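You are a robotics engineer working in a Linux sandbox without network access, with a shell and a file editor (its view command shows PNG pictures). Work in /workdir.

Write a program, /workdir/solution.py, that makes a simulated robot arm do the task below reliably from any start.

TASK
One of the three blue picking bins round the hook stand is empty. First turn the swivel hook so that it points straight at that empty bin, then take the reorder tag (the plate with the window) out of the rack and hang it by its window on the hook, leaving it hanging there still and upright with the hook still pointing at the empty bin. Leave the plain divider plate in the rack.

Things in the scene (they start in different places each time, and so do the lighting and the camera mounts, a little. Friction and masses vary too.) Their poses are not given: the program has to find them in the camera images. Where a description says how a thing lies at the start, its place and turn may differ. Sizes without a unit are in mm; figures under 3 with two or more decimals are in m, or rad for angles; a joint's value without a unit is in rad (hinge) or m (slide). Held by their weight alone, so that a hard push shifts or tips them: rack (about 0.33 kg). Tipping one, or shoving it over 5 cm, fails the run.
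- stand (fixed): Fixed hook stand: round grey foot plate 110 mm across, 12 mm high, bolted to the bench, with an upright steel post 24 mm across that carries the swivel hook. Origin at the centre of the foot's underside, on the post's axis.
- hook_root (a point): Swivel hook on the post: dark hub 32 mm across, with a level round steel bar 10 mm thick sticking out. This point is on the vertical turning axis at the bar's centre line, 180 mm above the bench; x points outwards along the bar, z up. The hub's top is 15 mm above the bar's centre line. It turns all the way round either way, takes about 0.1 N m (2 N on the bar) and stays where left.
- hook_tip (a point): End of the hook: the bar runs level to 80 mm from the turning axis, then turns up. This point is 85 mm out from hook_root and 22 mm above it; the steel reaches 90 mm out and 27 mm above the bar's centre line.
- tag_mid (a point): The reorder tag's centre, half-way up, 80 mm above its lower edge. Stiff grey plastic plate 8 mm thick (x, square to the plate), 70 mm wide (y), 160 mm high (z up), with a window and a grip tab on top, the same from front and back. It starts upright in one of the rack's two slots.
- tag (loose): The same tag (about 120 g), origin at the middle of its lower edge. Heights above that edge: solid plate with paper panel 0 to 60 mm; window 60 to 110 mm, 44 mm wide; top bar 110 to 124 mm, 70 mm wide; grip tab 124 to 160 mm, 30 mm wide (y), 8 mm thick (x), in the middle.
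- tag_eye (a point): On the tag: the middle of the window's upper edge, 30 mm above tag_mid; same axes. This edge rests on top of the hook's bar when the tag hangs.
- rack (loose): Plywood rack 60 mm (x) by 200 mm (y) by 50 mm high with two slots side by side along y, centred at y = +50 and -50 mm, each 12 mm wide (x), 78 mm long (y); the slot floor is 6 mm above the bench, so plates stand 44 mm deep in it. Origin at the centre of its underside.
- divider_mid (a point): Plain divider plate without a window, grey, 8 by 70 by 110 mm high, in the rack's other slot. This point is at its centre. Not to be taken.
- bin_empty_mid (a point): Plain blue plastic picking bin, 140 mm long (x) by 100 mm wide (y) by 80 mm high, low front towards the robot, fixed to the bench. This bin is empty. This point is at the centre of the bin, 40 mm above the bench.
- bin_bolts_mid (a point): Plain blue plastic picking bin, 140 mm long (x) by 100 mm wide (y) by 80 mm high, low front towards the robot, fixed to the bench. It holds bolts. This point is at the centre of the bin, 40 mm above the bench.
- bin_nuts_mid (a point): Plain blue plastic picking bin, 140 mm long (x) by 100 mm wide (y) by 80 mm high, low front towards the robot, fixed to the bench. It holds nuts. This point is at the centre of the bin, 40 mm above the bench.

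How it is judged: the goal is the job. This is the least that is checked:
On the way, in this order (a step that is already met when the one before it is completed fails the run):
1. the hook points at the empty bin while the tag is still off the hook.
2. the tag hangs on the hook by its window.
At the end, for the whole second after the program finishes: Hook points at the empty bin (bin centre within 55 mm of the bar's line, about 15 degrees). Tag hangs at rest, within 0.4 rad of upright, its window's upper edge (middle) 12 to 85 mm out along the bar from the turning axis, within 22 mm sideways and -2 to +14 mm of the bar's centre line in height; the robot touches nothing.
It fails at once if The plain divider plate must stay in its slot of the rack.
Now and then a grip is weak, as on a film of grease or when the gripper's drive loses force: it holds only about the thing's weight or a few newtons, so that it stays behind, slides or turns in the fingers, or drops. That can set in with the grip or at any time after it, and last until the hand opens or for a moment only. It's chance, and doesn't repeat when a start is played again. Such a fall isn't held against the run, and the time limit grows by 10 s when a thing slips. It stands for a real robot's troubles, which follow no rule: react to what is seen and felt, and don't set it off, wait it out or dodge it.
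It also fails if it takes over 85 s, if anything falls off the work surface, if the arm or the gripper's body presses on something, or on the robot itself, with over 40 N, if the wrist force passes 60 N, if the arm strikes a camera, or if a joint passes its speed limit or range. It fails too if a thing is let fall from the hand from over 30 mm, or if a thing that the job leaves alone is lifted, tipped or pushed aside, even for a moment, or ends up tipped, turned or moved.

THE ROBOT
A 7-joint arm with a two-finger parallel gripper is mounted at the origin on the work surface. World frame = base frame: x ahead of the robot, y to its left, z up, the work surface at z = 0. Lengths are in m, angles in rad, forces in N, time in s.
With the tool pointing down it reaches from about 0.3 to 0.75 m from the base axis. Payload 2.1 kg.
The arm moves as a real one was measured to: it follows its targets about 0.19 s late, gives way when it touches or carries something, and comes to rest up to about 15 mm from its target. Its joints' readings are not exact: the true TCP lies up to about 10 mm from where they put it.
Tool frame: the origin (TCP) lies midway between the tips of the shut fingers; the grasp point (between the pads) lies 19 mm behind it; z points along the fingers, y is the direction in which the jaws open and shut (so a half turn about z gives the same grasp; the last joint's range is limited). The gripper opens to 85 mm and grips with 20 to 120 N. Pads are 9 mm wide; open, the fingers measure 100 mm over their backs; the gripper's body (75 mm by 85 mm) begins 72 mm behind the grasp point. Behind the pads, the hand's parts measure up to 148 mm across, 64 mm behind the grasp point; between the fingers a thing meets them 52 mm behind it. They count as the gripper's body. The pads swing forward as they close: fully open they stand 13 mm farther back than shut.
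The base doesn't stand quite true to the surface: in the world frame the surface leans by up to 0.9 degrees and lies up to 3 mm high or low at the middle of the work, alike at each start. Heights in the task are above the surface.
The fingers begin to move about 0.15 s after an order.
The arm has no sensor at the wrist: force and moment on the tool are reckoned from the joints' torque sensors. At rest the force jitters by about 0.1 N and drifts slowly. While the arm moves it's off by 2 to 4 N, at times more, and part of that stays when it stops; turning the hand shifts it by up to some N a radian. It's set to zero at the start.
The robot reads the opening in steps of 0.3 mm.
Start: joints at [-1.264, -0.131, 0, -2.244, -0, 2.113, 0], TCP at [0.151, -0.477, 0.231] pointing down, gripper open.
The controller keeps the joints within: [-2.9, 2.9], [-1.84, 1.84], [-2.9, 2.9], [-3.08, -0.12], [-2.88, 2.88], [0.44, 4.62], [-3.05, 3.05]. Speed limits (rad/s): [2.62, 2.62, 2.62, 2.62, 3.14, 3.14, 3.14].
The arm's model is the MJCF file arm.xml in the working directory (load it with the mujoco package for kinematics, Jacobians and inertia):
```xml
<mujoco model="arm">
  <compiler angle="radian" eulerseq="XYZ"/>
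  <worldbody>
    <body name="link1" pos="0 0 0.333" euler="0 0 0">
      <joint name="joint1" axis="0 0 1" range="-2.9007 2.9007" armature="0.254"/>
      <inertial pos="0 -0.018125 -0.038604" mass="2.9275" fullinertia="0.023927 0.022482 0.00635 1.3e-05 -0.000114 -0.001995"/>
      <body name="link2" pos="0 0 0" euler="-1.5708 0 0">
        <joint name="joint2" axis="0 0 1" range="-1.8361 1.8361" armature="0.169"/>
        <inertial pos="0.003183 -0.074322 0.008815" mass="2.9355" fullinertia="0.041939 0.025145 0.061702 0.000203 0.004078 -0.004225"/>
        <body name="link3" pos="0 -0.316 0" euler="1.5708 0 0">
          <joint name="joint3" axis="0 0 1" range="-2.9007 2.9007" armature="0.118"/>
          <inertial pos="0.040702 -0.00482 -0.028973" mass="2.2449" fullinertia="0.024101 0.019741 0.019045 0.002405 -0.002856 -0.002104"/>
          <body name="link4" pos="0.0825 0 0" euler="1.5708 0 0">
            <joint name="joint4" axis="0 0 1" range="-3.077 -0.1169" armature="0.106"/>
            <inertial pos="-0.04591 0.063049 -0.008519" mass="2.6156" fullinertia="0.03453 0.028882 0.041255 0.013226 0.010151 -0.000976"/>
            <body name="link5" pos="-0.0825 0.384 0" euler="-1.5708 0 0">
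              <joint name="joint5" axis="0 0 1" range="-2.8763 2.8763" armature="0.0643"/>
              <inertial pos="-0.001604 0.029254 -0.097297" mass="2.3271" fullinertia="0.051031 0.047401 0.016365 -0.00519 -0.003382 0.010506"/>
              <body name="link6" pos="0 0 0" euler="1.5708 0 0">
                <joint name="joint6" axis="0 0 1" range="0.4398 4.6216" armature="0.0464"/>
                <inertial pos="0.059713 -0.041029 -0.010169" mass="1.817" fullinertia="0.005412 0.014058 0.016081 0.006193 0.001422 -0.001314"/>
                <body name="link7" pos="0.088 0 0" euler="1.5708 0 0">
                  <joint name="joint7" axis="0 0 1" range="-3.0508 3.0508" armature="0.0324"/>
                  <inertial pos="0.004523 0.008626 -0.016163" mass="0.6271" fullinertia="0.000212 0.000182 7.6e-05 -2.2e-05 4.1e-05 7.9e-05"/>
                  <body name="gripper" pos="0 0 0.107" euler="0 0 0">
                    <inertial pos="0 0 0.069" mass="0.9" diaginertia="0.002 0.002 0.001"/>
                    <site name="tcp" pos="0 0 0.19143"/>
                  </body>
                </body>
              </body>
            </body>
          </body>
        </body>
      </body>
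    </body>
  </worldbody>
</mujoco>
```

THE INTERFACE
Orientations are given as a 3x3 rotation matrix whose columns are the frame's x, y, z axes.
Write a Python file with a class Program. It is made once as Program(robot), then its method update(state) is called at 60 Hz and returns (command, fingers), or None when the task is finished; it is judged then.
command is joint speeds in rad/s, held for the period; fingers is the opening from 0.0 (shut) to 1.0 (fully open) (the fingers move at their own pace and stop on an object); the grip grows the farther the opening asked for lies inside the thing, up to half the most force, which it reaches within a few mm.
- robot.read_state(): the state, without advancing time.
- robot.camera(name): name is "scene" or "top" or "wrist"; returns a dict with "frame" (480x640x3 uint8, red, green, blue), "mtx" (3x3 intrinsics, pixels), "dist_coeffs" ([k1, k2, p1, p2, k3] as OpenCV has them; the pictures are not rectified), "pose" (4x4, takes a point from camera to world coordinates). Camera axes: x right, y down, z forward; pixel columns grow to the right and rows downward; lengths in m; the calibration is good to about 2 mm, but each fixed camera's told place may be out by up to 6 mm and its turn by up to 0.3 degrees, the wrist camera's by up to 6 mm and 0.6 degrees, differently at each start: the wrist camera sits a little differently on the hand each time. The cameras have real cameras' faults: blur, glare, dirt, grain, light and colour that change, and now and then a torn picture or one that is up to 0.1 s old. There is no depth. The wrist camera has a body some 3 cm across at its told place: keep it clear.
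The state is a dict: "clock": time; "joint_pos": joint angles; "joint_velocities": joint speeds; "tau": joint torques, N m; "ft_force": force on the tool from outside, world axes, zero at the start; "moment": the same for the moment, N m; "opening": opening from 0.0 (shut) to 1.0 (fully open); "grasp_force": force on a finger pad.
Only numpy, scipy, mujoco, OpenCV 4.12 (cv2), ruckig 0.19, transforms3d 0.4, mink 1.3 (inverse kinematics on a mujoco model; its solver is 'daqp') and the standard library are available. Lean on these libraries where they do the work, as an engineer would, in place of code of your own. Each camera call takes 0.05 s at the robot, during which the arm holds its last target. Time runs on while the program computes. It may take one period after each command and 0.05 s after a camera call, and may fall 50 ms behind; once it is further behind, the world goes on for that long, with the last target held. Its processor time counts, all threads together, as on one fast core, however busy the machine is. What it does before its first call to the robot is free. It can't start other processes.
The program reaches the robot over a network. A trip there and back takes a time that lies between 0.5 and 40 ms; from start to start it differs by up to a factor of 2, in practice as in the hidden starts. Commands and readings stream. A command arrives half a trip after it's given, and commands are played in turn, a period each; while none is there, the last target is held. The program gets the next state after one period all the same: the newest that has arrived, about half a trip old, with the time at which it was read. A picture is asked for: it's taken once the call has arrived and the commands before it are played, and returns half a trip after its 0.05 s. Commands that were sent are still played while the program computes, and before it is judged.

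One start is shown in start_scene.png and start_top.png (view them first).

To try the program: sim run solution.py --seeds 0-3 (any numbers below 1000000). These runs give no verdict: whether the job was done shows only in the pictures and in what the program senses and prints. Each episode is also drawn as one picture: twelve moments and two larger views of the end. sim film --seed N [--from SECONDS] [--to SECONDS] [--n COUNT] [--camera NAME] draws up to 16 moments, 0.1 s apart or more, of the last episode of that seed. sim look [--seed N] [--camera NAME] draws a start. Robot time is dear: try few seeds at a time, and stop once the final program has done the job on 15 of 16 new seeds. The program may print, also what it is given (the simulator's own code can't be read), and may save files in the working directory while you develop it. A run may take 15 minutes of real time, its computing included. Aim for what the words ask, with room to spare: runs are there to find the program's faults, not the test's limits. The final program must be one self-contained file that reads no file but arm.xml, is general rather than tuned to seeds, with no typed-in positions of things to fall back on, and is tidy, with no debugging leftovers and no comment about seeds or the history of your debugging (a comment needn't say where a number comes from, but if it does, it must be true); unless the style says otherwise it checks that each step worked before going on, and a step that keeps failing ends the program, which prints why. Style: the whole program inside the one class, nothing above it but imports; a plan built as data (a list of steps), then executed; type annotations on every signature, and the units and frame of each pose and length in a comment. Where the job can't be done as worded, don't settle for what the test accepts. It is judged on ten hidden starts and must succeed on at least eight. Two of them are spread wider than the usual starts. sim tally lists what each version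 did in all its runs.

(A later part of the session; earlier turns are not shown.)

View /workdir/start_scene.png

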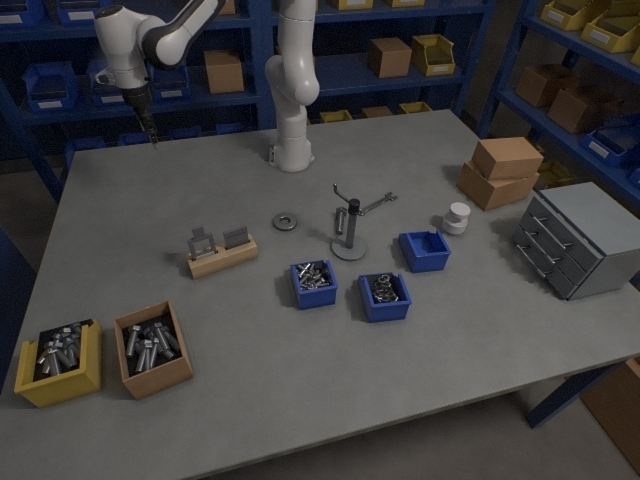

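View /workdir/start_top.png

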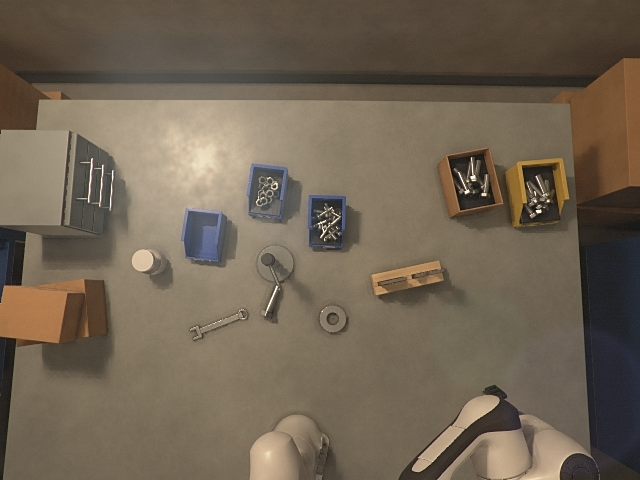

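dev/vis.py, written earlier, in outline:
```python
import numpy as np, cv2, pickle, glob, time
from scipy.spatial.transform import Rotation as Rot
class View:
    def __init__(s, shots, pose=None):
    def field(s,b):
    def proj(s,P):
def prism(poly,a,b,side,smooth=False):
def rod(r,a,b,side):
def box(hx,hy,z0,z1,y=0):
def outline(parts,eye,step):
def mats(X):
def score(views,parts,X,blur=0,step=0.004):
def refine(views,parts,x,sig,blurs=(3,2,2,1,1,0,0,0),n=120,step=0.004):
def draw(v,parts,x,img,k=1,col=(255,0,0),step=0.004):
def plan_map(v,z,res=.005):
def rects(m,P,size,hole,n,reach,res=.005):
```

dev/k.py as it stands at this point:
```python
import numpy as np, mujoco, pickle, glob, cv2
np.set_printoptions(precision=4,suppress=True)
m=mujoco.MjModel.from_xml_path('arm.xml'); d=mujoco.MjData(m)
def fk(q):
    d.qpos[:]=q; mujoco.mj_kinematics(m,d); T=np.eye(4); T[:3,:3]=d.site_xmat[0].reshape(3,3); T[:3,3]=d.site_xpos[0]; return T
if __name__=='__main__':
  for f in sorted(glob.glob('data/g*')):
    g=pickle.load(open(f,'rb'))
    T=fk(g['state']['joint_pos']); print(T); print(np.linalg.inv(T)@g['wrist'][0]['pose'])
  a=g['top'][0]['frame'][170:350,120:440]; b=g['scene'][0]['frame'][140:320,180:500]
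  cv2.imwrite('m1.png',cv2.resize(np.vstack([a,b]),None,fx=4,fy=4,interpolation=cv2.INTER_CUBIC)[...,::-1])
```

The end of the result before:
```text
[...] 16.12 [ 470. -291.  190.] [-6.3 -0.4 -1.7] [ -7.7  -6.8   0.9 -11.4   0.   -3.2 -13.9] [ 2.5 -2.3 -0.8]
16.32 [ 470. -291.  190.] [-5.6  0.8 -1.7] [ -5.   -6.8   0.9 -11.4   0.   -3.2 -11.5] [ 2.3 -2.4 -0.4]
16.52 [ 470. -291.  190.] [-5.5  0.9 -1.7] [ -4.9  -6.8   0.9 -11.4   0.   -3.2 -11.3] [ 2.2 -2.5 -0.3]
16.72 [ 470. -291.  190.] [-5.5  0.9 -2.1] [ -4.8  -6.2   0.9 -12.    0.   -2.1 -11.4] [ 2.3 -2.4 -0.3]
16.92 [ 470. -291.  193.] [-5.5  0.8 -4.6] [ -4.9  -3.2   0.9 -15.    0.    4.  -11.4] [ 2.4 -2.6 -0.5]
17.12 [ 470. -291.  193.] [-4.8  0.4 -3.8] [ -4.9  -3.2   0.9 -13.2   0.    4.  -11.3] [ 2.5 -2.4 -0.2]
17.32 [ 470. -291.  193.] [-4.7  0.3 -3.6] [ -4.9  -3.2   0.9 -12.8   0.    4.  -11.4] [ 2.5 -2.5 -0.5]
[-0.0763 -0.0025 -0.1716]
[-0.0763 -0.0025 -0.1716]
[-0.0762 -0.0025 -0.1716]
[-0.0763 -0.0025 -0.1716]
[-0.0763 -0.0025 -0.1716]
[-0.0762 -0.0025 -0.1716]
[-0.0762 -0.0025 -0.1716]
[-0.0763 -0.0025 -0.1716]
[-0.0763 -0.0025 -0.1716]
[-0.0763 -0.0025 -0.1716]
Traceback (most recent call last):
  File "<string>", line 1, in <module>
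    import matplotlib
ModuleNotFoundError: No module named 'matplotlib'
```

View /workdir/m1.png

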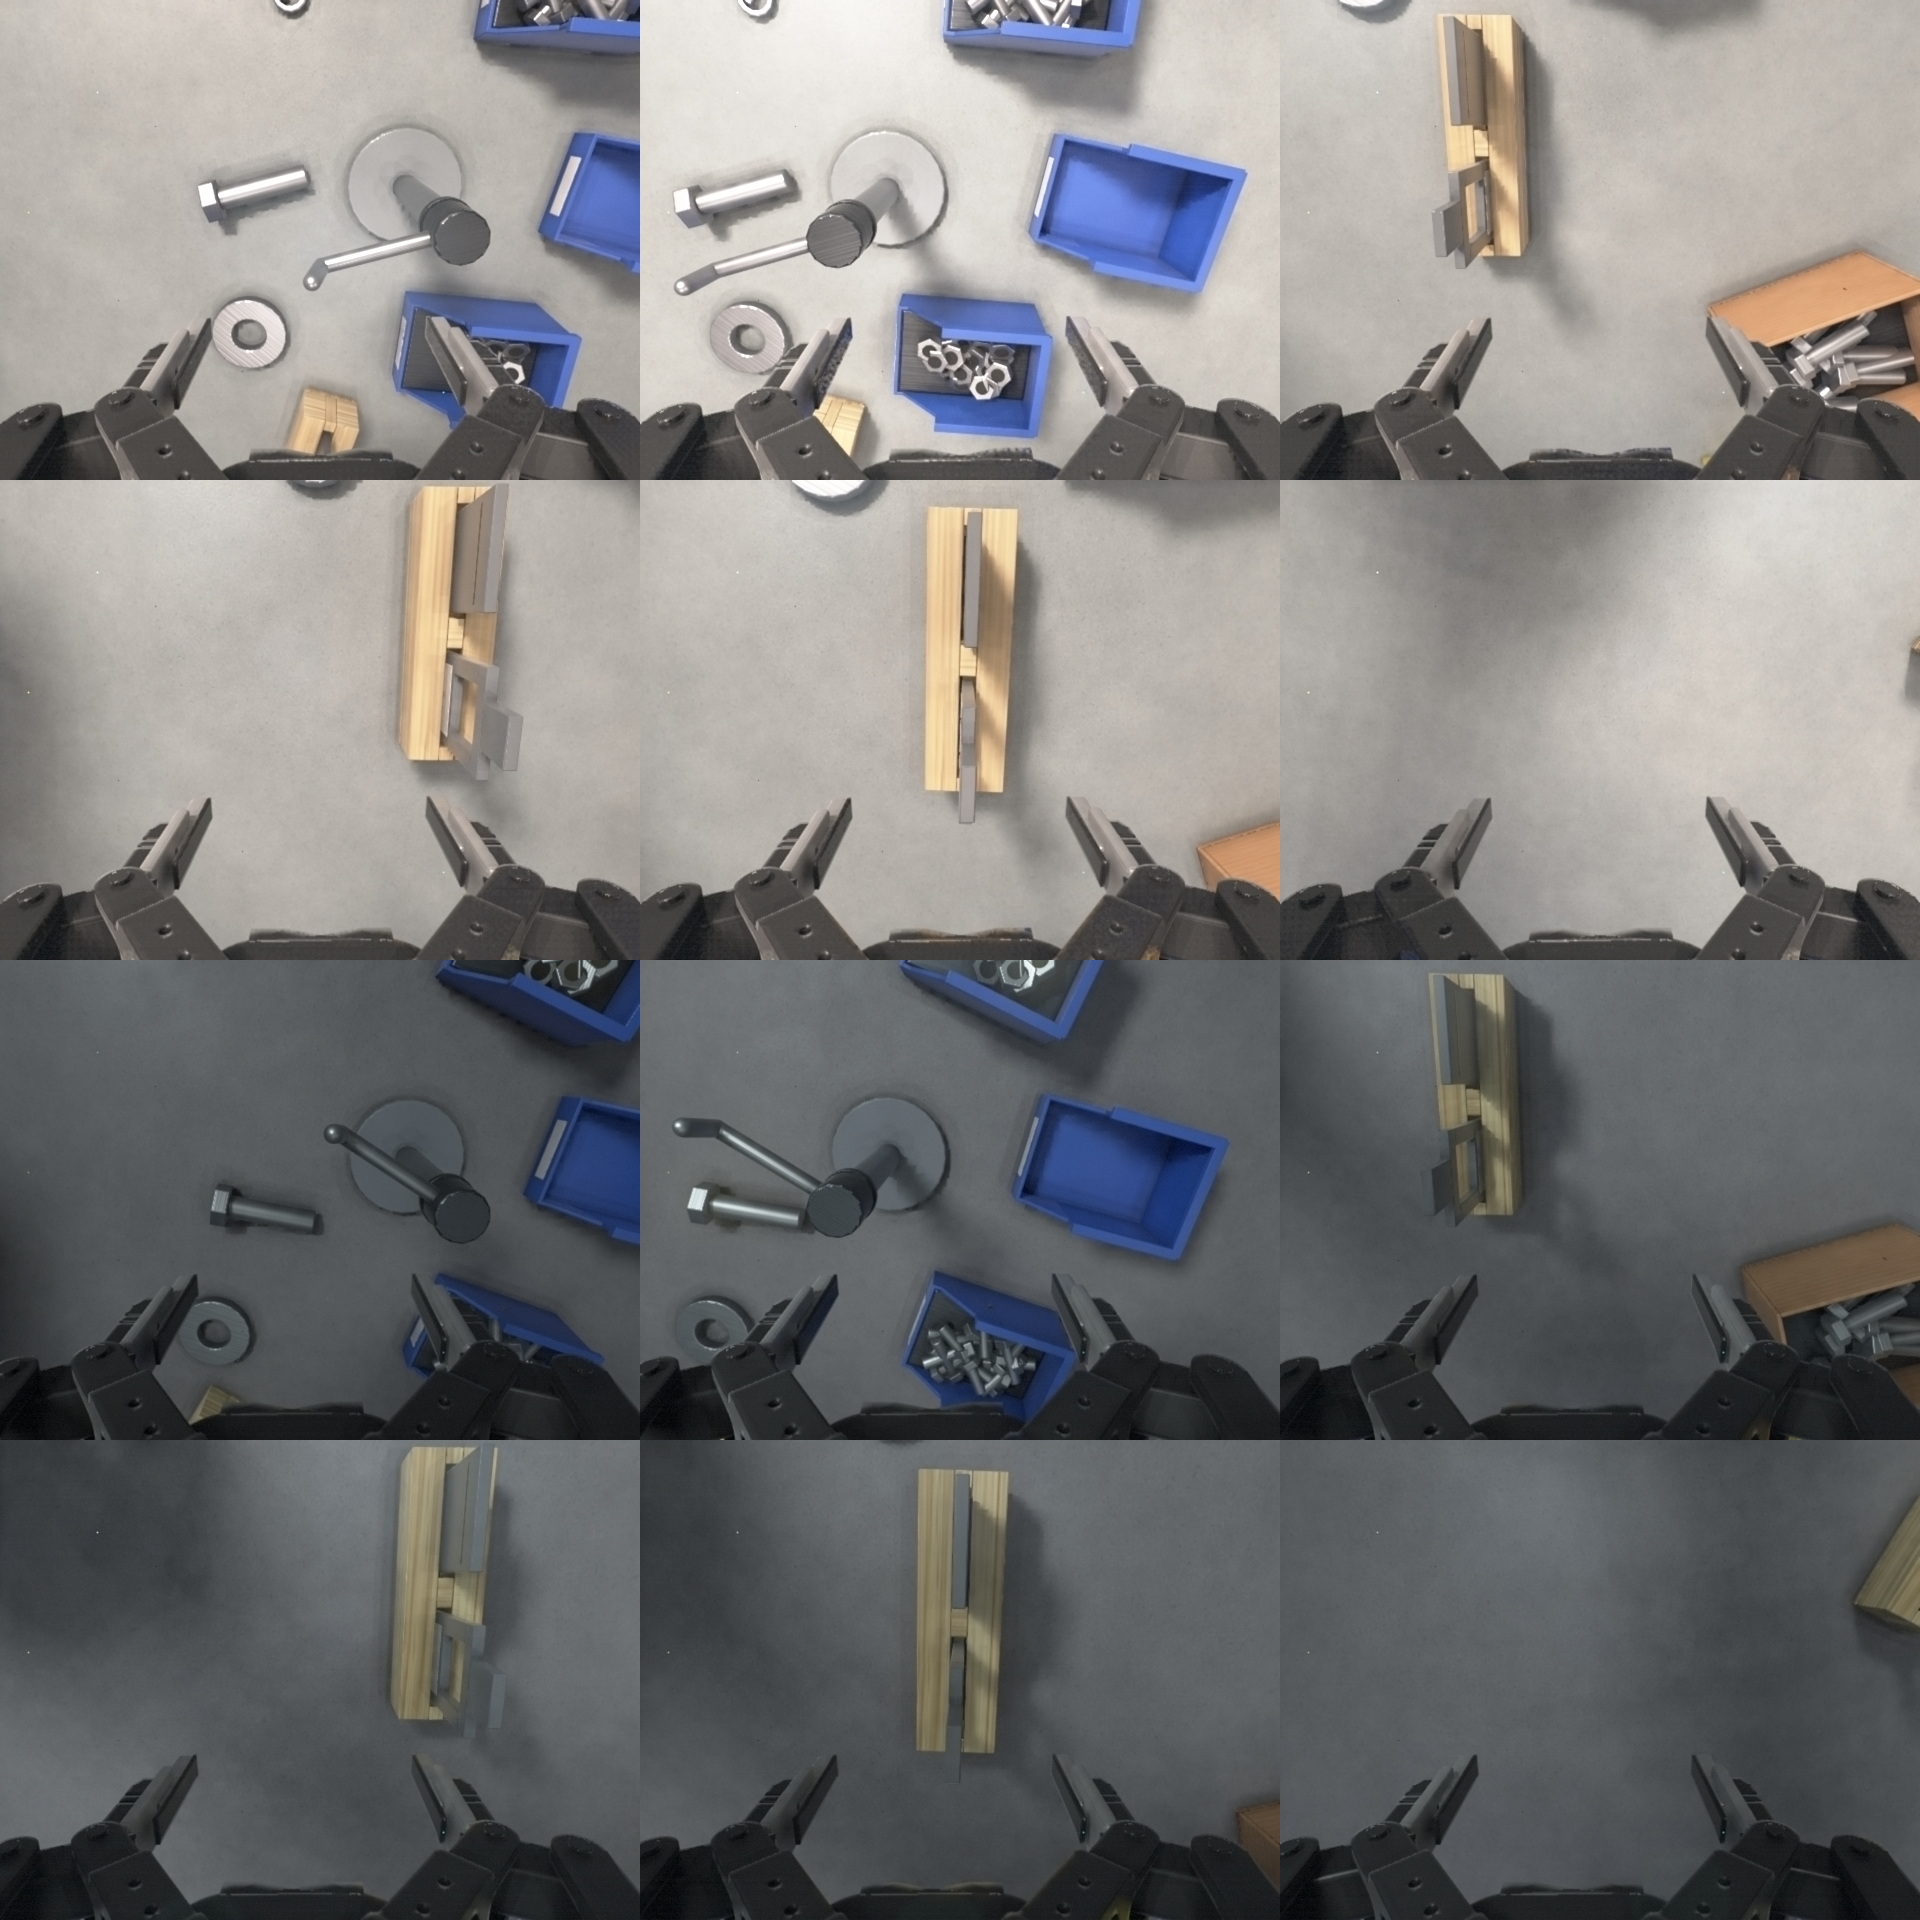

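```bash
cd /workdir; cat > dev/plant.py <<'E'
import numpy as np, mujoco, pickle, glob
from scipy.optimize import least_squares
np.set_printoptions(precision=3,suppress=True,linewidth=160)
m=mujoco.MjModel.from_xml_path('arm.xml'); d=mujoco.MjData(m); m.opt.gravity[:]=0
def prep(q):
    d.qpos[:]=q; mujoco.mj_forward(m,d); M=np.zeros((7,7)); mujoco.mj_fullM(m,M,d.qM) if hasattr(d,'qM') else mujoco.mj_fullM(m,d,M)
    jp=np.zeros((3,7));jr=np.zeros((3,7)); mujoco.mj_jacBody(m,d,jp,jr,m.nbody-1); return M,jp.T@jp,jr.T@jr
class Plant:
    def __init__(s,p,q): s.p=np.exp(p); s.q=q.copy(); s.v=np.zeros(7); s.u=q.copy(); s.n=0
    def step(s,u,pre=None):
        p=s.p; M,A,B=pre or prep(s.q); K=np.diag(p[:7])+p[21]*A+p[22]*B; D=np.diag(p[7:14])+p[23]*A+p[24]*B; h=1/60
        s.u+=(u-s.u)*h/(h+p[25]); H=M+h*D+h*h*K; rhs=M@s.v+h*K@(s.u-s.q); v=s.v.copy()
        for _ in range(3): v=np.linalg.solve(H+np.diag(h*p[14:21]/(abs(v)+1e-3)),rhs)
        s.v=v; s.q=s.q+h*v; return s.q
if __name__=='__main__':
    D=[]
    for f in sorted(glob.glob('data/e_*')):
        log,_=pickle.load(open(f,'rb')); t=np.array([l[0]['clock'] for l in log]); Q=np.array([l[0]['joint_pos'] for l in log]); U=np.array([l[1] for l in log])
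        print(np.unique(np.diff(t).round(3),return_counts=True))
        D.append((Q,U,[prep(q) for q in Q]))
    p0=np.log([40,30,50,25,35,25,10,4,6,5,5,3,2,1,.8,.8,.8,.8,.5,.5,.3,400,15,37,2,.03])
    def res(p):
        o=[]
        for Q,U,pre in D:
            P=Plant(p,Q[0]); o.append(np.array([P.step(U[max(i-2,0)],pre[i]) for i in range(len(Q))])-Q)
        return np.r_[np.vstack(o).ravel(),(p-p0)*.02]
    r=least_squares(res,p0,max_nfev=12,diff_step=None); print(np.exp(r.x)); print(r.fun[:-26].reshape(-1,7).std(0)*1000); np.save('dev/p.npy',r.x)
E
time python3 dev/plant.py
```

```bash
cd /workdir; cat > dev/pad.py <<'E'
import sys; sys.path.insert(0,'dev')
from vis import *; from k import fk
from scipy.optimize import minimize
def pads(z0=-.0505):
    P=[];N=[]
    for y in (-.0425,.0425):
        for z in np.linspace(z0+.002,-.015,24): P+= [(.0045,y,z),(-.0045,y,z)];N+=[(-1,0,0),(1,0,0)]
        for x in np.linspace(-.003,.003,6): P+=[(x,y,-.013)];N+=[(0,0,-1)]
    return np.array(P),np.array(N,float)
ims=[]
for f in sorted(glob.glob('data/g*')):
    g=pickle.load(open(f,'rb'));Tm=np.linalg.inv(fk(g['state']['joint_pos']))@g['wrist'][0]['pose'];v=View(g['wrist'],Tm)
    im=cv2.resize(v.rgb[290:420,150:490],None,fx=4,fy=4,interpolation=cv2.INTER_CUBIC);im=(im*170/np.median(im)).clip(0,255).astype(np.uint8)
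    parts=[prism([(.0045,y+s*1e-4),(-.0045,y+s*1e-4),(-.0045,y),(.0045,y)][::int(s)],(0,0,-.0505),(0,0,-.013),X_)+((1,1),) for y,s in ((.0425,1),(-.0425,-1))]
    g_=np.arange(-.009,.0091,.0015);X=np.zeros((len(g_)**3,6));X[:,:3]=np.array(np.meshgrid(g_,g_,g_)).reshape(3,-1).T
    s=score([v],parts,X,1.5,.003);x,sc=refine([v],parts,X[s.argmax()],[.001,.001,.0015,0,0,0],(1,0,0,0,0),step=.002);print(x[:3]*1000,sc)
    P,T=outline(parts,Tm[:3,3],.002)
    for p in v.proj(P+x[:3]): cv2.circle(im,(int((p[0]-150+.5)*4),int((p[1]-290+.5)*4)),1,(255,0,0),-1)
    ims.append(np.hstack([im[:,:320],im[:,-400:]]))
cv2.imwrite('m2.png',np.vstack([np.hstack(ims[i:i+3]) for i in range(0,12,3)])[...,::-1])
E
python3 dev/pad.py
```

View /workdir/m2.png

```text
(array([0.017, 0.175, 0.183, 0.733]), array([953,   4,   1,   1]))
Traceback (most recent call last):
  File "/workdir/dev/plant.py", line 20, in <module>
    D.append((Q,U,[prep(q) for q in Q]))
                   ~~~~^^^
  File "/workdir/dev/plant.py", line 6, in prep
    d.qpos[:]=q; mujoco.mj_forward(m,d); M=np.zeros((7,7)); mujoco.mj_fullM(m,M,d.qM) if hasattr(d,'qM') else mujoco.mj_fullM(m,d,M)
                                                            ~~~~~~~~~~~~~~~^^^^^^^^^^
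TypeError: mj_fullM(): incompatible function arguments. The following argument types are supported:
    1. (m: mujoco._structs.MjModel, d: mujoco._structs.MjData, dst: typing.Annotated[numpy.typing.NDArray[numpy.float64], "[m, n]", "flags.writeable", "flags.c_contiguous"]) -> None

Invoked with: <mujoco._structs.MjModel object at 0x7f59331dc2f0>, array([[0., 0., 0., 0., 0., 0., 0.],
       [0., 0., 0., 0., 0., 0., 0.],
       [0., 0., 0., 0., 0., 0., 0.],
       [0., 0., 0., 0., 0., 0., 0.],
       [0., 0., 0., 0., 0., 0., 0.],
       [0., 0., 0., 0., 0., 0., 0.],
       [0., 0., 0., 0., 0., 0., 0.]]), array([ 1.485,  2.142, -0.013,  1.434, -0.014,  1.251,  1.242, -0.017, -0.969, -0.016,  0.099,  0.017,  0.018, -0.006,  0.021,  0.115,  0.003,  0.188, -0.002,
       -0.126, -0.002,  0.034,  0.   ,  0.001, -0.001, -0.003, -0.001, -0.003])

real	0m0.540s
user	0m1.046s
sys	0m0.058s
```

```text
[ 0.8255  3.2027 -7.7598] 1.1104709
[ 1.4696 -2.4812 -8.8894] 1.1515976
[ -2.056   -0.7071 -10.1968] 1.1460651
[-1.2641  0.8694 -8.5896] 1.115343
[ 1.7971  2.9915 -4.4759] 1.1738919
[ 3.0924 -2.2868 -5.6933] 1.1398125
[ -1.5319  -2.5473 -12.0083] 1.1590656
[-5.5854 -1.8448 -4.3411] 1.1737552
[-1.6341 -2.8781 -8.5941] 1.1182853
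[-2.7254 -0.8394 -2.5252] 1.1282833
[ 2.5244 -1.2583 -6.3157] 1.0893277
[-0.2119  1.5584 -8.0581] 1.083373
```

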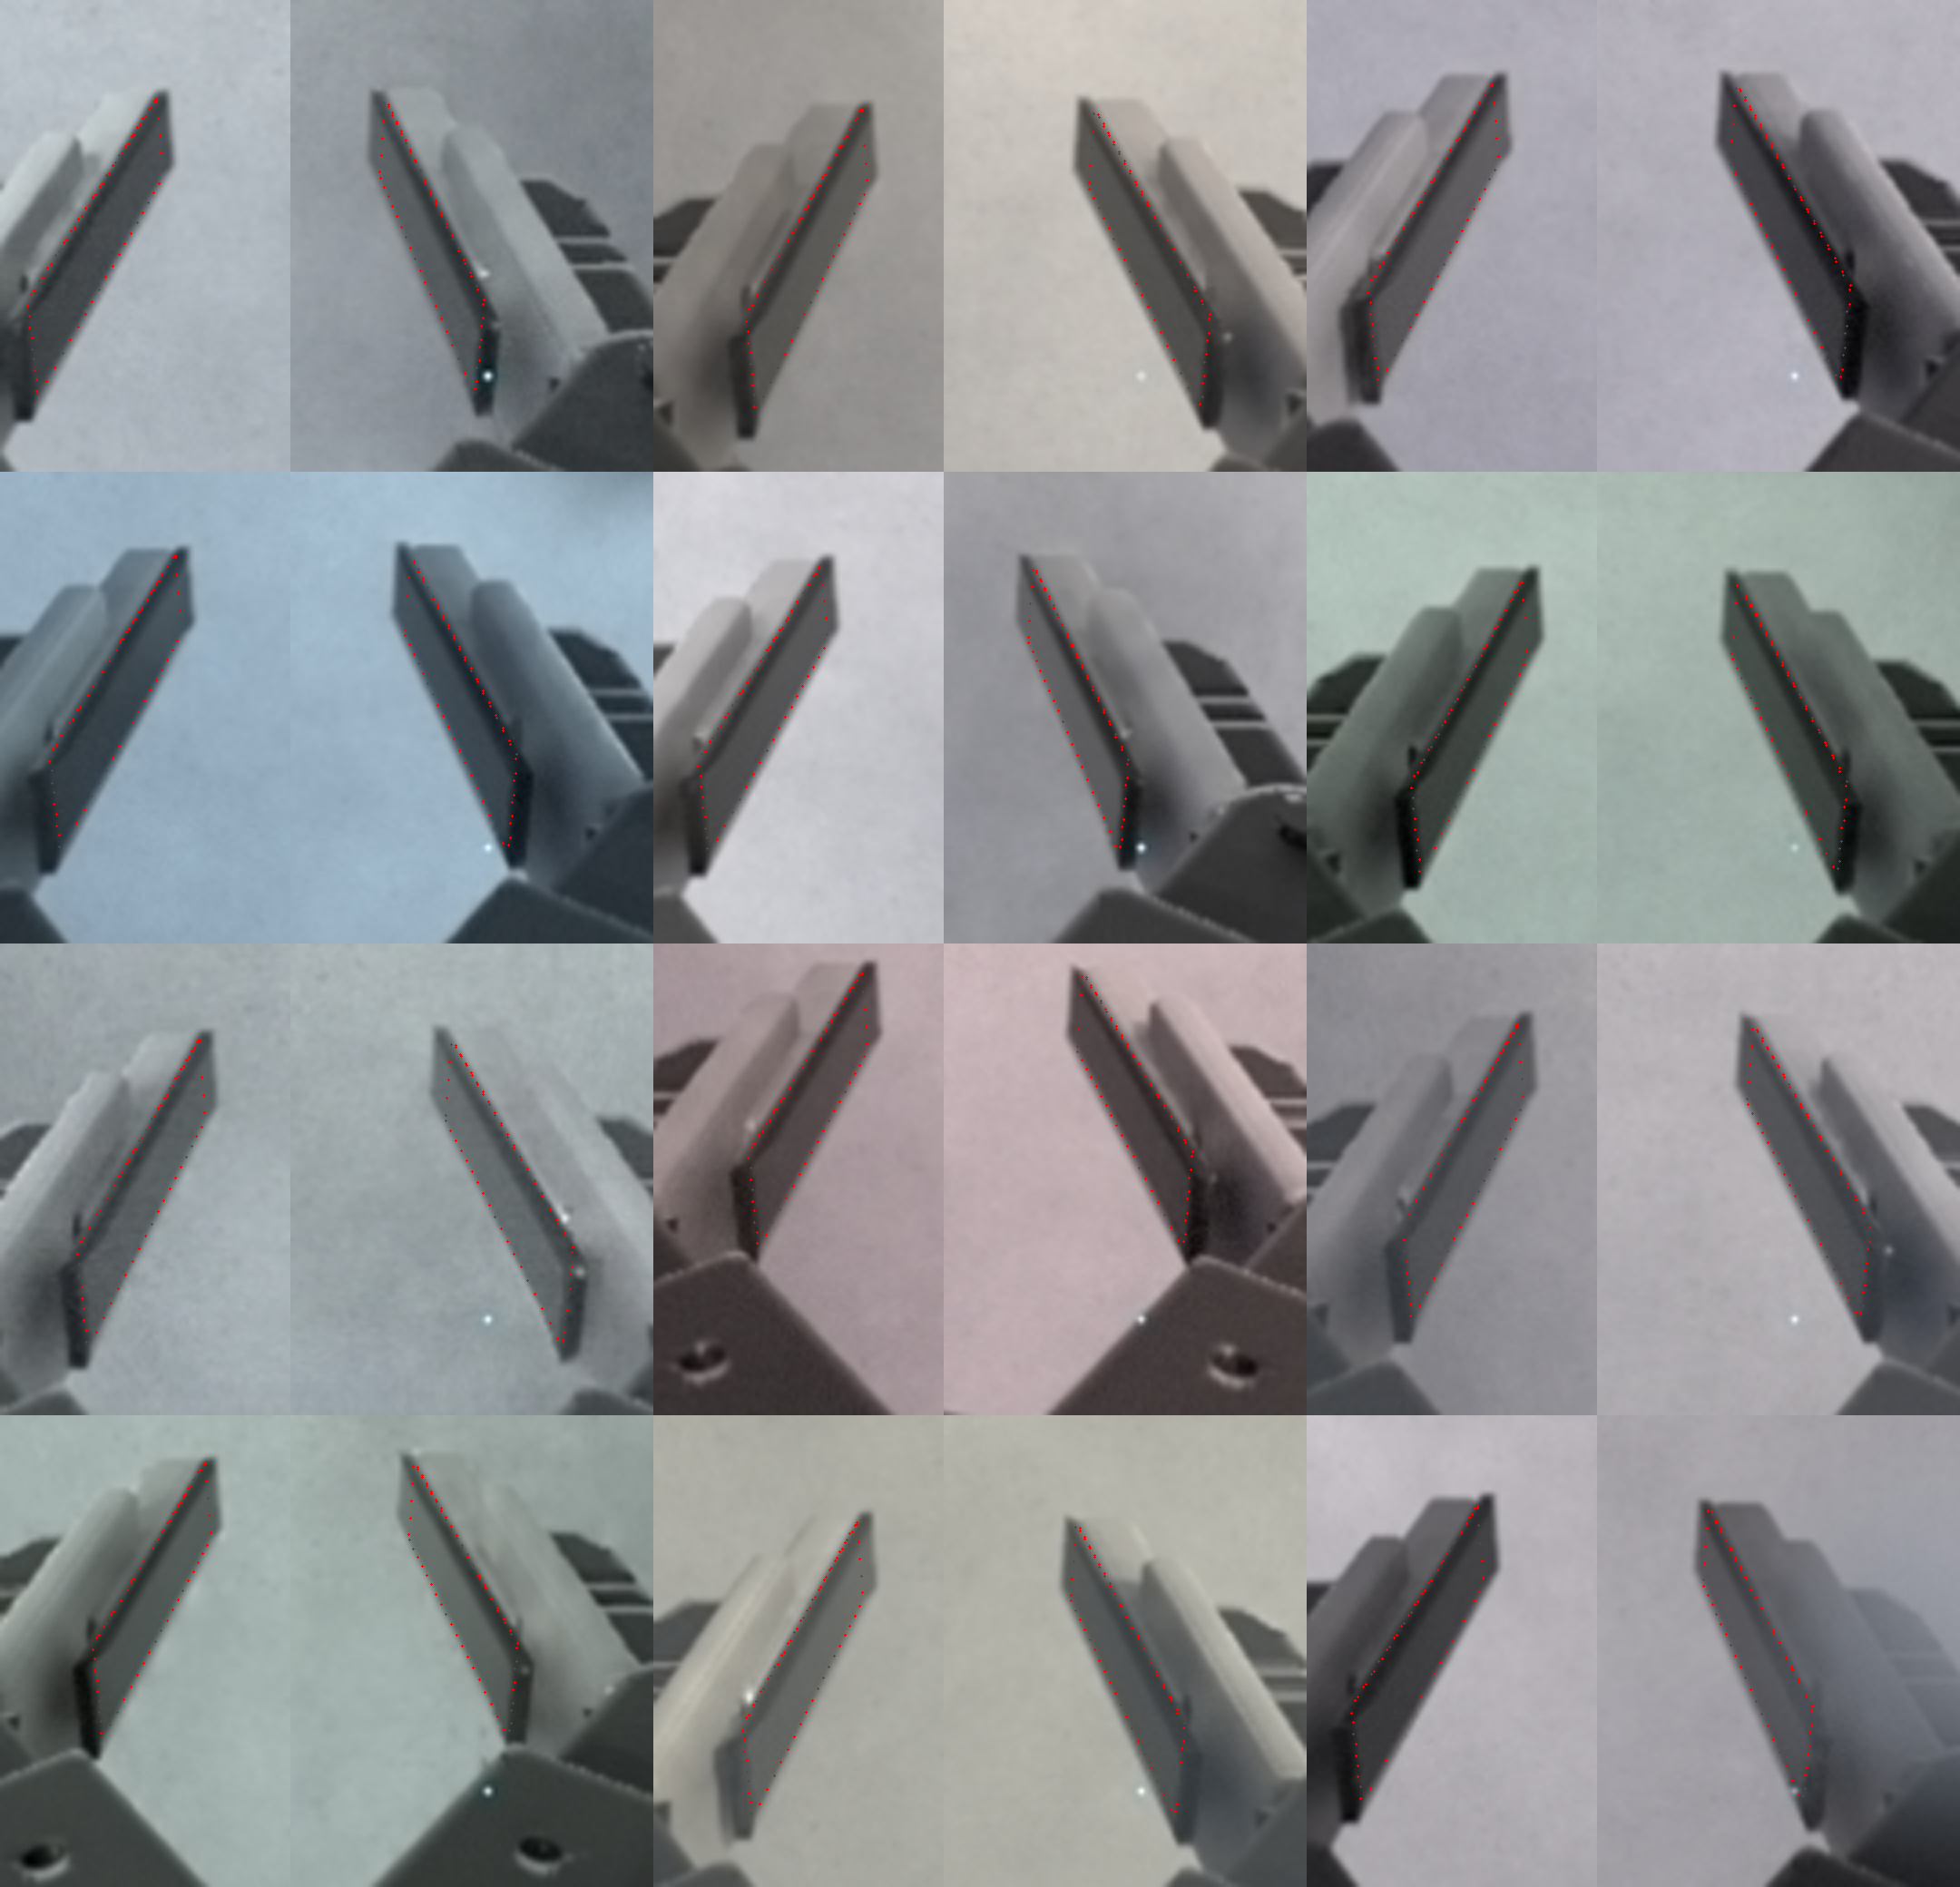

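```bash
cd /workdir; sed -i 's/mujoco.mj_fullM(m,M,d.qM) if hasattr(d,.qM.) else //' dev/plant.py; time OMP_NUM_THREADS=1 python3 dev/plant.py
```

```bash
cd /workdir; cat > dev/pad.py <<'E'
import sys; sys.path.insert(0,'dev')
from vis import *; from k import fk
V=[]
for f in sorted(glob.glob('data/g*')):
    g=pickle.load(open(f,'rb'));Tm=np.linalg.inv(fk(g['state']['joint_pos']))@g['wrist'][0]['pose'];V.append(View(g['wrist'],Tm))
for th in (.001,.0015,.002):
  for hw in (.004,.0045,.005):
   for y0 in (.0425,):
    parts=[box(hw,th/2,-.0505,-.013,s*(y0+th/2))[:2]+(True,(1,1)) for s in (1,-1)];o=[]
    for v in V:
        g_=np.arange(-.009,.0091,.0015);X=np.zeros((len(g_)**3,6));X[:,:3]=np.array(np.meshgrid(g_,g_,g_)).reshape(3,-1).T
        s=score([v],parts,X,1.5,.003);x,sc=refine([v],parts,X[s.argmax()],[.001,.001,.0015,0,0,0],(1,0,0,0,0),step=.001);o.append(np.r_[x[:3]*1000,sc])
    o=np.array(o);print(th,hw,o.mean(0),o.std(0))
    if th==.0015 and hw==.0045: print(o)
E
python3 dev/pad.py
```

```text
(array([0.017, 0.175, 0.183, 0.733]), array([953,   4,   1,   1]))
(array([0.017, 0.167, 0.175, 0.725]), array([985,   1,   4,   1]))
[ 30.38   34.003  41.739  21.204  50.082  36.904   7.465   4.286   5.592   5.142   5.308   3.01    3.008   0.719   0.833   1.052   0.996   0.77    1.208
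   1.015   0.187 369.096   5.008  25.69    0.489   0.064]
[1.394 2.797 1.303 2.676 0.209 1.431 2.1  ]

real	0m30.955s
user	0m30.602s
sys	0m0.115s
```

```text
0.001 0.004 [ 0.1428 -0.325  -4.3022  1.0611] [2.1944 2.0273 2.8146 0.0582]
0.001 0.0045 [ 0.2771 -0.3102 -5.2634  0.9372] [2.1839 2.0311 3.3959 0.0544]
0.001 0.005 [ 1.0472 -0.5001 -3.8271  0.7274] [2.3678 2.1086 2.4152 0.0417]
0.0015 0.004 [ 0.9939 -0.4641 -5.7218  0.9945] [2.5018 2.1191 2.5863 0.0242]
0.0015 0.0045 [ 1.1949 -0.4196 -5.2128  0.7903] [2.4549 2.1117 2.9037 0.0406]
[[  2.4224   3.4495  -3.6016   0.8099]
 [  3.0181  -2.3493  -4.6061   0.8077]
 [ -0.723   -0.5957 -10.3785   0.7646]
 [  0.3249   0.983   -8.8389   0.8271]
 [  3.5326   3.1561  -4.5754   0.783 ]
 [  4.8165  -2.2184  -5.5453   0.8135]
 [  0.209   -2.3346  -7.1933   0.6925]
 [ -3.9157  -1.8701  -0.1257   0.7662]
 [ -0.111   -2.8955  -4.1      0.8292]
 [ -1.1749  -0.6804  -2.8914   0.7454]
 [  4.3407  -1.2814  -2.0778   0.8412]
 [  1.5987   1.6021  -8.6195   0.8038]]
0.0015 0.005 [ 0.1988 -0.1808 -5.955   0.6603] [2.8126 1.9253 2.5326 0.0451]
0.002 0.004 [ 1.5439 -0.4442 -4.8289  0.7973] [2.5367 2.1222 2.7382 0.0455]
0.002 0.0045 [ 0.2842 -0.5514 -4.0563  0.6719] [2.5967 2.1512 3.8375 0.0237]
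0.002 0.005 [ 0.3723 -0.6686 -4.2634  0.6224] [2.8687 2.1898 3.6441 0.0674]
```

```bash
cd /workdir; cat > dev/pad.py <<'E'
import sys; sys.path.insert(0,'dev')
from vis import *; from k import fk
from scipy.optimize import minimize
V=[]
for f in sorted(glob.glob('data/g*')):
    g=pickle.load(open(f,'rb'));Tm=np.linalg.inv(fk(g['state']['joint_pos']))@g['wrist'][0]['pose'];V.append(View(g['wrist'],Tm))
def P(p):
    th,hw,y0,z0,z1=p/1000
    return [box(hw,th/2,z0,z1,s*(y0+th/2))[:2]+(True,(1,1)) for s in (1,-1)]
def fit(p):
    o=[]
    for v in V:
        g_=np.arange(-.009,.0091,.0015);X=np.zeros((len(g_)**3,6));X[:,:3]=np.array(np.meshgrid(g_,g_,g_)).reshape(3,-1).T
        s=score([v],P(p),X,1.5,.003);x,sc=refine([v],P(p),X[s.argmax()],[.001,.001,.002,0,0,0],(1,1,0,0,0,0,0),step=.001);o.append(np.r_[x,sc])
    return np.array(o)
p=np.array([1,4,42.5,-50.5,-13])
for it in range(4):
    o=fit(p);print(p,o.mean(0)[[0,1,2,6]]*1000,o.std(0)[[0,1,2,6]]*1000)
    dz=o[:,2].mean();o[:,2]-=dz;p[3:]+=dz*1000
    p=minimize(lambda p:-sum(score([v],P(p),x[:6],0,.0005)[0] for v,x in zip(V,o)),p,method='Nelder-Mead',options=dict(maxfev=200,initial_simplex=np.vstack([p,p+np.diag([.3,.3,.3,1,1])]))).x
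print(o[:,[0,1,2,6]]*1000)
E
python3 dev/pad.py
```

```text
[  1.    4.   42.5 -50.5 -13. ] [   0.1409   -0.3241   -4.2694 1061.5343] [ 2.1958  2.0266  2.7858 58.4317]
[  0.9524   4.0218  42.5415 -55.7713 -16.09  ] [   0.2184   -0.3129   -0.2857 1097.0562] [ 2.1993  2.0281  3.0178 59.2253]
[  0.9181   4.0063  42.5707 -56.1927 -16.0621] [  -0.1113   -0.1459   -0.8    1086.0715] [ 2.693   2.0622  2.745  93.5332]
[  0.9182   4.0063  42.5707 -56.9921 -16.8604] [  -0.1116   -0.1444   -0.0131 1086.1327] [ 2.6953  2.0618  2.7661 93.5326]
[[   1.79      3.3204    0.898  1111.2914]
 [   2.532    -2.4331   -0.3324 1125.8738]
 [  -1.1121   -0.6681   -1.7465 1142.1976]
 [  -0.2964    0.9091   -0.0101 1127.534 ]
 [   2.753     3.0522    4.5436 1147.0313]
 [   0.2286   -0.1897   -5.2247  896.468 ]
 [  -0.6244   -2.5466   -3.3585 1141.542 ]
 [  -4.7035   -1.8621    4.4311 1137.8171]
 [  -0.6769   -2.8834    0.1342 1128.7464]
 [  -5.6558    1.2703   -2.0132  863.5978]
 [   3.6274   -1.2235    2.1549 1119.5395]
 [   0.7987    1.521     0.5236 1091.953 ]]
```

```bash
cd /workdir; cat > dev/tune.py <<'E'
import sys; sys.path.insert(0,'dev')
from plant import *; from k import fk
import mink, ruckig
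from vis import mats
p=np.load('dev/p.npy')
cfg=mink.Configuration(m);task=mink.FrameTask('tcp','site',1.,.3,lm_damping=1e-3);post=mink.PostureTask(m,cost=np.array([0,0,.02,0,0,0,0])+1e-4)
q0=np.array([-1.264,-.131,0,-2.244,0,2.113,0]);cfg.update(q0);post.set_target(q0)
g=np.array([.151,-.4765,.231,-1.264,0,0]);R=[];ends=[];slow=[]
for x,v in [([.45,.1,.26,-1.5,0,0],.4),([.6,.1,.26,-1.5,0,0],.4),([.45,-.25,.2,-1.5,0,0],.4),([.45,-.25,.125,-1.5,0,0],.1),([.45,-.25,.2,-1.5,0,0],.08),([.63,.15,.215,-.7,0,0],.35),([.585,.1,.215,-.7,0,0],.06),([.585,.1,.2,-.7,0,0],.03),([.587,.098,.2,-.7,0,0],.03)]:
    i=ruckig.InputParameter(6);i.current_position=list(g);i.target_position=x;i.max_velocity=[v]*3+[1.2]*3;i.max_acceleration=[.8]*3+[3]*3;i.max_jerk=[5]*3+[20]*3;i.synchronization=ruckig.Synchronization.Phase
    tr=ruckig.Trajectory(6);ruckig.Ruckig(6).calculate(i,tr);g=np.array(x)
    for t in np.arange(0,tr.duration+.8,1/60):
        y=np.array(tr.at_time(min(t,tr.duration))[0]);T=np.eye(4);T[:3,:3]=mats(y[None])[0]@np.diag([1,-1,-1]);T[:3,3]=y[:3];task.set_target(mink.SE3.from_matrix(T))
        for _ in range(2): cfg.integrate_inplace(mink.solve_ik(cfg,[task,post],1.,'daqp',1e-6),1.)
        R.append(cfg.q.copy());slow.append(v<.15)
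    ends.append(len(R)-1)
R=np.array(R);pre=[prep(q) for q in R];PR=np.array([fk(q)[:3,3] for q in R]);slow=np.array(slow)
FR=np.array([.008,.008,.01,.018,.015,.022,.012])
def run(kp,ki,lead,D,ff,net,sc=0):
    pp=p.copy();pp[14:21]+=sc;P=Plant(pp,q0);I=np.zeros(7);U=[q0]*net;Q=[];q=q0
    for i in range(len(R)):
        e=R[max(i-D,0)]-q;v=(R[i]-R[max(i-1,0)])*60
        I=np.clip(I+ki*np.clip(e,-.01,.01)/60,-.04,.04)
        U.append(R[i]+lead*v+ff*FR*np.tanh(v/.02)+kp*e+I);q=P.step(U[i],pre[i]);Q.append(q)
    X=np.array([fk(q)[:3,3] for q in Q]);E=np.linalg.norm(X-PR[np.maximum(np.arange(len(R))-D,0)],axis=1)*1000;en=np.array(ends);sp=np.linalg.norm(np.diff(X,axis=0),axis=1)*60000
    return np.array([E[en-27].mean(),E[en-27].max(),E[en].mean(),E[en].max(),E[slow].mean(),E[slow].max(),E.max(),sp[en-27].mean(),sp[en-1].mean(),abs(np.diff(U,axis=0)).max()*60])
for a in [(0,0,0,12,0),(1,4,0,12,0),(2,6,0,12,0),(1,4,0,12,1),(1,4,.1,6,0),(1,4,.1,6,.7),(1.5,5,.1,6,.7),(2,6,.1,6,.7),(1.5,3,.08,7,.7),(1.5,5,.08,7,.7),(1.5,8,.08,7,.7),(2.5,8,.08,7,.7),(1.5,5,.06,8,.7),(1.5,5,.08,8,.7),(1.5,5,.08,8,0)]:
    print(a,run(*a,2).round(1),run(*a,4,.3).round(1))
E
OMP_NUM_THREADS=1 python3 dev/tune.py
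```

```text
(0, 0, 0, 12, 0) [ 3.7  4.8  2.8  4.3  4.1 10.5 19.6  8.4  1.   1.4] [ 4.8  6.2  3.8  5.1  6.3 16.4 34.   8.9  1.2  1.4]
(1, 4, 0, 12, 0) [ 4.1  7.4  1.6  3.4  2.4  7.1 14.9  9.3  2.9  1.4] [ 6.4 13.7  2.6  5.4  3.7 10.6 23.5 14.7  4.2  1.5]
(2, 6, 0, 12, 0) [ 11.1  26.4  13.1  28.   11.3  32.3  32.3 120.4 102.8   1.4] [    641.3    1319.9     608.4     962.1     781.9    1544.3    1600.7   27336.5   35536.5 1520715.6]
(1, 4, 0, 12, 1) [ 4.4 10.6  1.5  4.1  2.5  6.1 15.3  8.   4.6  1.4] [ 5.4 13.   2.1  4.2  2.8  9.1 22.7 11.6  4.7  1.5]
(1, 4, 0.1, 6, 0) [ 3.7  6.4  1.9  3.7  2.8  8.4 15.9 22.6  4.4  1.5] [ 6.5 11.9  2.6  4.7  4.  12.5 24.1 31.1  8.7  1.5]
(1, 4, 0.1, 6, 0.7) [ 3.9  8.4  1.8  4.   2.8  8.7 17.8 21.5  4.8  1.5] [ 5.6 11.1  3.   5.2  3.9 11.6 23.3 36.2  9.5  1.5]
(1.5, 5, 0.1, 6, 0.7) [ 4.   9.2  1.7  3.   3.2 10.  16.4 24.7 10.1  1.5] [ 10.1  28.   16.4  50.9  14.1  50.9  50.9 167.   89.5   1.6]
(2, 6, 0.1, 6, 0.7) [ 20.7  61.3  10.1  26.   17.7  73.5  73.5 109.2 262.1   2.1] [    629.     1532.6     555.5    1358.8     800.8    1595.1    1595.1   46764.1   32308.4 1096013.2]
(1.5, 3, 0.08, 7, 0.7) [ 2.8  5.7  1.2  2.4  2.4  7.5 14.9 15.8  2.4  1.5] [ 4.1  8.6  4.1  8.6  4.1 14.7 25.2 61.8 16.6  1.5]
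(1.5, 5, 0.08, 7, 0.7) [ 3.5  8.2  1.8  3.4  2.9  9.6 15.4 25.   9.6  1.5] [  9.8  33.4  14.9  50.2  14.   50.2  50.2 166.3 109.4   1.5]
(1.5, 8, 0.08, 7, 0.7) [ 6.2 14.2  4.1  7.3  5.8 14.2 17.3 41.1 37.6  1.5] [ 105.7  473.2  142.2  749.2  158.6  749.2  749.2 1422.7 1476.    17.8]
(2.5, 8, 0.08, 7, 0.7) [   537.4    862.3    580.1    975.     751.5   1603.    1603.   29346.5  34205.3 289183.7] [7.4310e+02 1.3527e+03 7.5530e+02 1.1635e+03 7.9110e+02 1.5175e+03 1.5175e+03 3.7404e+04 4.7412e+04 1.6269e+11]
(1.5, 5, 0.06, 8, 0.7) [ 3.1  6.2  2.   3.1  2.7  8.4 14.7 24.7  6.   1.5] [ 5.9  9.2  5.8 13.2  6.5 14.8 23.1 85.7 43.1  1.5]
(1.5, 5, 0.08, 8, 0.7) [ 3.2  6.8  2.   3.3  2.6  8.5 15.3 23.7  6.   1.5] [ 7.4 13.   7.5 14.9  8.  17.3 23.  87.  57.1  1.5]
(1.5, 5, 0.08, 8, 0) [ 2.8  4.9  2.   3.9  3.1 10.2 14.8 37.1  7.1  1.5] [ 10.8  23.4   9.8  25.7  11.7  31.5  31.5 126.  109.4   1.6]
```

```bash
cd /workdir; sed -i '/^for a in \[(0,0,0/,$d' dev/tune.py; cat >> dev/tune.py <<'E'
import itertools
from multiprocessing import Pool
def f(a):
    r=[run(*a,2),run(*a,4,.3),run(*a,3,-.3)];return np.mean([x[0]*.5+x[2]+.5*x[3]+x[4]+.1*x[5]+.1*x[8] for x in r]),a,r
A=list(itertools.product((0,.4,.8),(1.5,2.5,4),(0,.05),(9,11,13),(0,.6,1)))
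with Pool(4) as P_: O=sorted(P_.map(f,A),key=lambda o:o[0])
for c,a,r in O[:10]: print(round(c,2),a,r[0].round(1),r[1].round(1))
E
time OMP_NUM_THREADS=1 python3 dev/tune.py
```

```text
8.68 (0.8, 2.5, 0.05, 9, 0.6) [ 3.3  7.8  1.5  3.4  2.1  6.3 15.3  6.2  2.8  1.5] [ 4.7 11.5  2.   3.7  3.1  8.6 25.9  7.3  3.7  1.5]
8.99 (0.8, 2.5, 0, 11, 0.6) [ 3.2  6.7  1.6  3.4  2.3  6.3 16.5  5.4  2.8  1.5] [ 4.6 11.6  2.4  4.3  3.5  8.8 28.7 10.1  4.2  1.5]
9.04 (0.8, 4, 0.05, 13, 0) [ 4.5 11.1  1.3  3.3  2.   7.5 17.7 10.5  3.5  1.4] [ 5.2 10.2  1.9  3.4  3.2 10.8 16.3  9.9  5.5  1.4]
9.27 (0.8, 2.5, 0, 13, 0.6) [ 3.8  7.4  1.8  3.1  2.4  6.3 14.9  4.8  3.3  1.4] [ 4.4  9.5  2.3  4.9  3.2  8.7 22.1 11.   4.1  1.5]
9.29 (0.8, 2.5, 0.05, 11, 0) [ 3.7  6.8  1.7  2.5  2.2  6.6 14.8  6.4  2.4  1.4] [ 4.7  9.7  2.5  5.3  3.7 10.2 18.9  6.2  4.1  1.5]
9.45 (0.8, 2.5, 0.05, 11, 0.6) [ 4.   8.8  1.9  3.4  2.4  6.5 15.7  6.2  2.4  1.4] [ 4.6 10.5  2.3  4.5  3.1  8.5 19.3  5.5  4.1  1.5]
9.51 (0.8, 2.5, 0, 11, 1) [ 3.2  8.1  1.7  3.6  2.6  7.7 16.7  6.2  2.8  1.5] [ 4.3  9.   2.1  4.1  3.4 10.4 26.8 12.1  3.8  1.5]
9.55 (0.8, 1.5, 0.05, 9, 0.6) [ 3.3  5.5  1.9  3.8  2.6  6.4 14.2  5.3  2.2  1.5] [ 4.8 10.   2.8  5.5  3.9  9.5 24.8  6.1  2.5  1.5]
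9.63 (0.8, 2.5, 0, 13, 0) [ 3.6  6.1  1.9  2.8  2.4  6.4 14.1  5.1  2.5  1.4] [ 4.5  9.2  2.7  5.8  3.8 10.7 21.8 11.5  4.1  1.5]
9.65 (0.8, 2.5, 0.05, 9, 0) [ 3.6  6.2  1.7  2.7  2.6  6.5 16.   7.6  3.   1.5] [ 4.8 11.3  2.6  5.   4.1 11.  25.6  6.7  4.   1.5]

real	0m11.024s
user	0m37.627s
sys	0m0.094s
```

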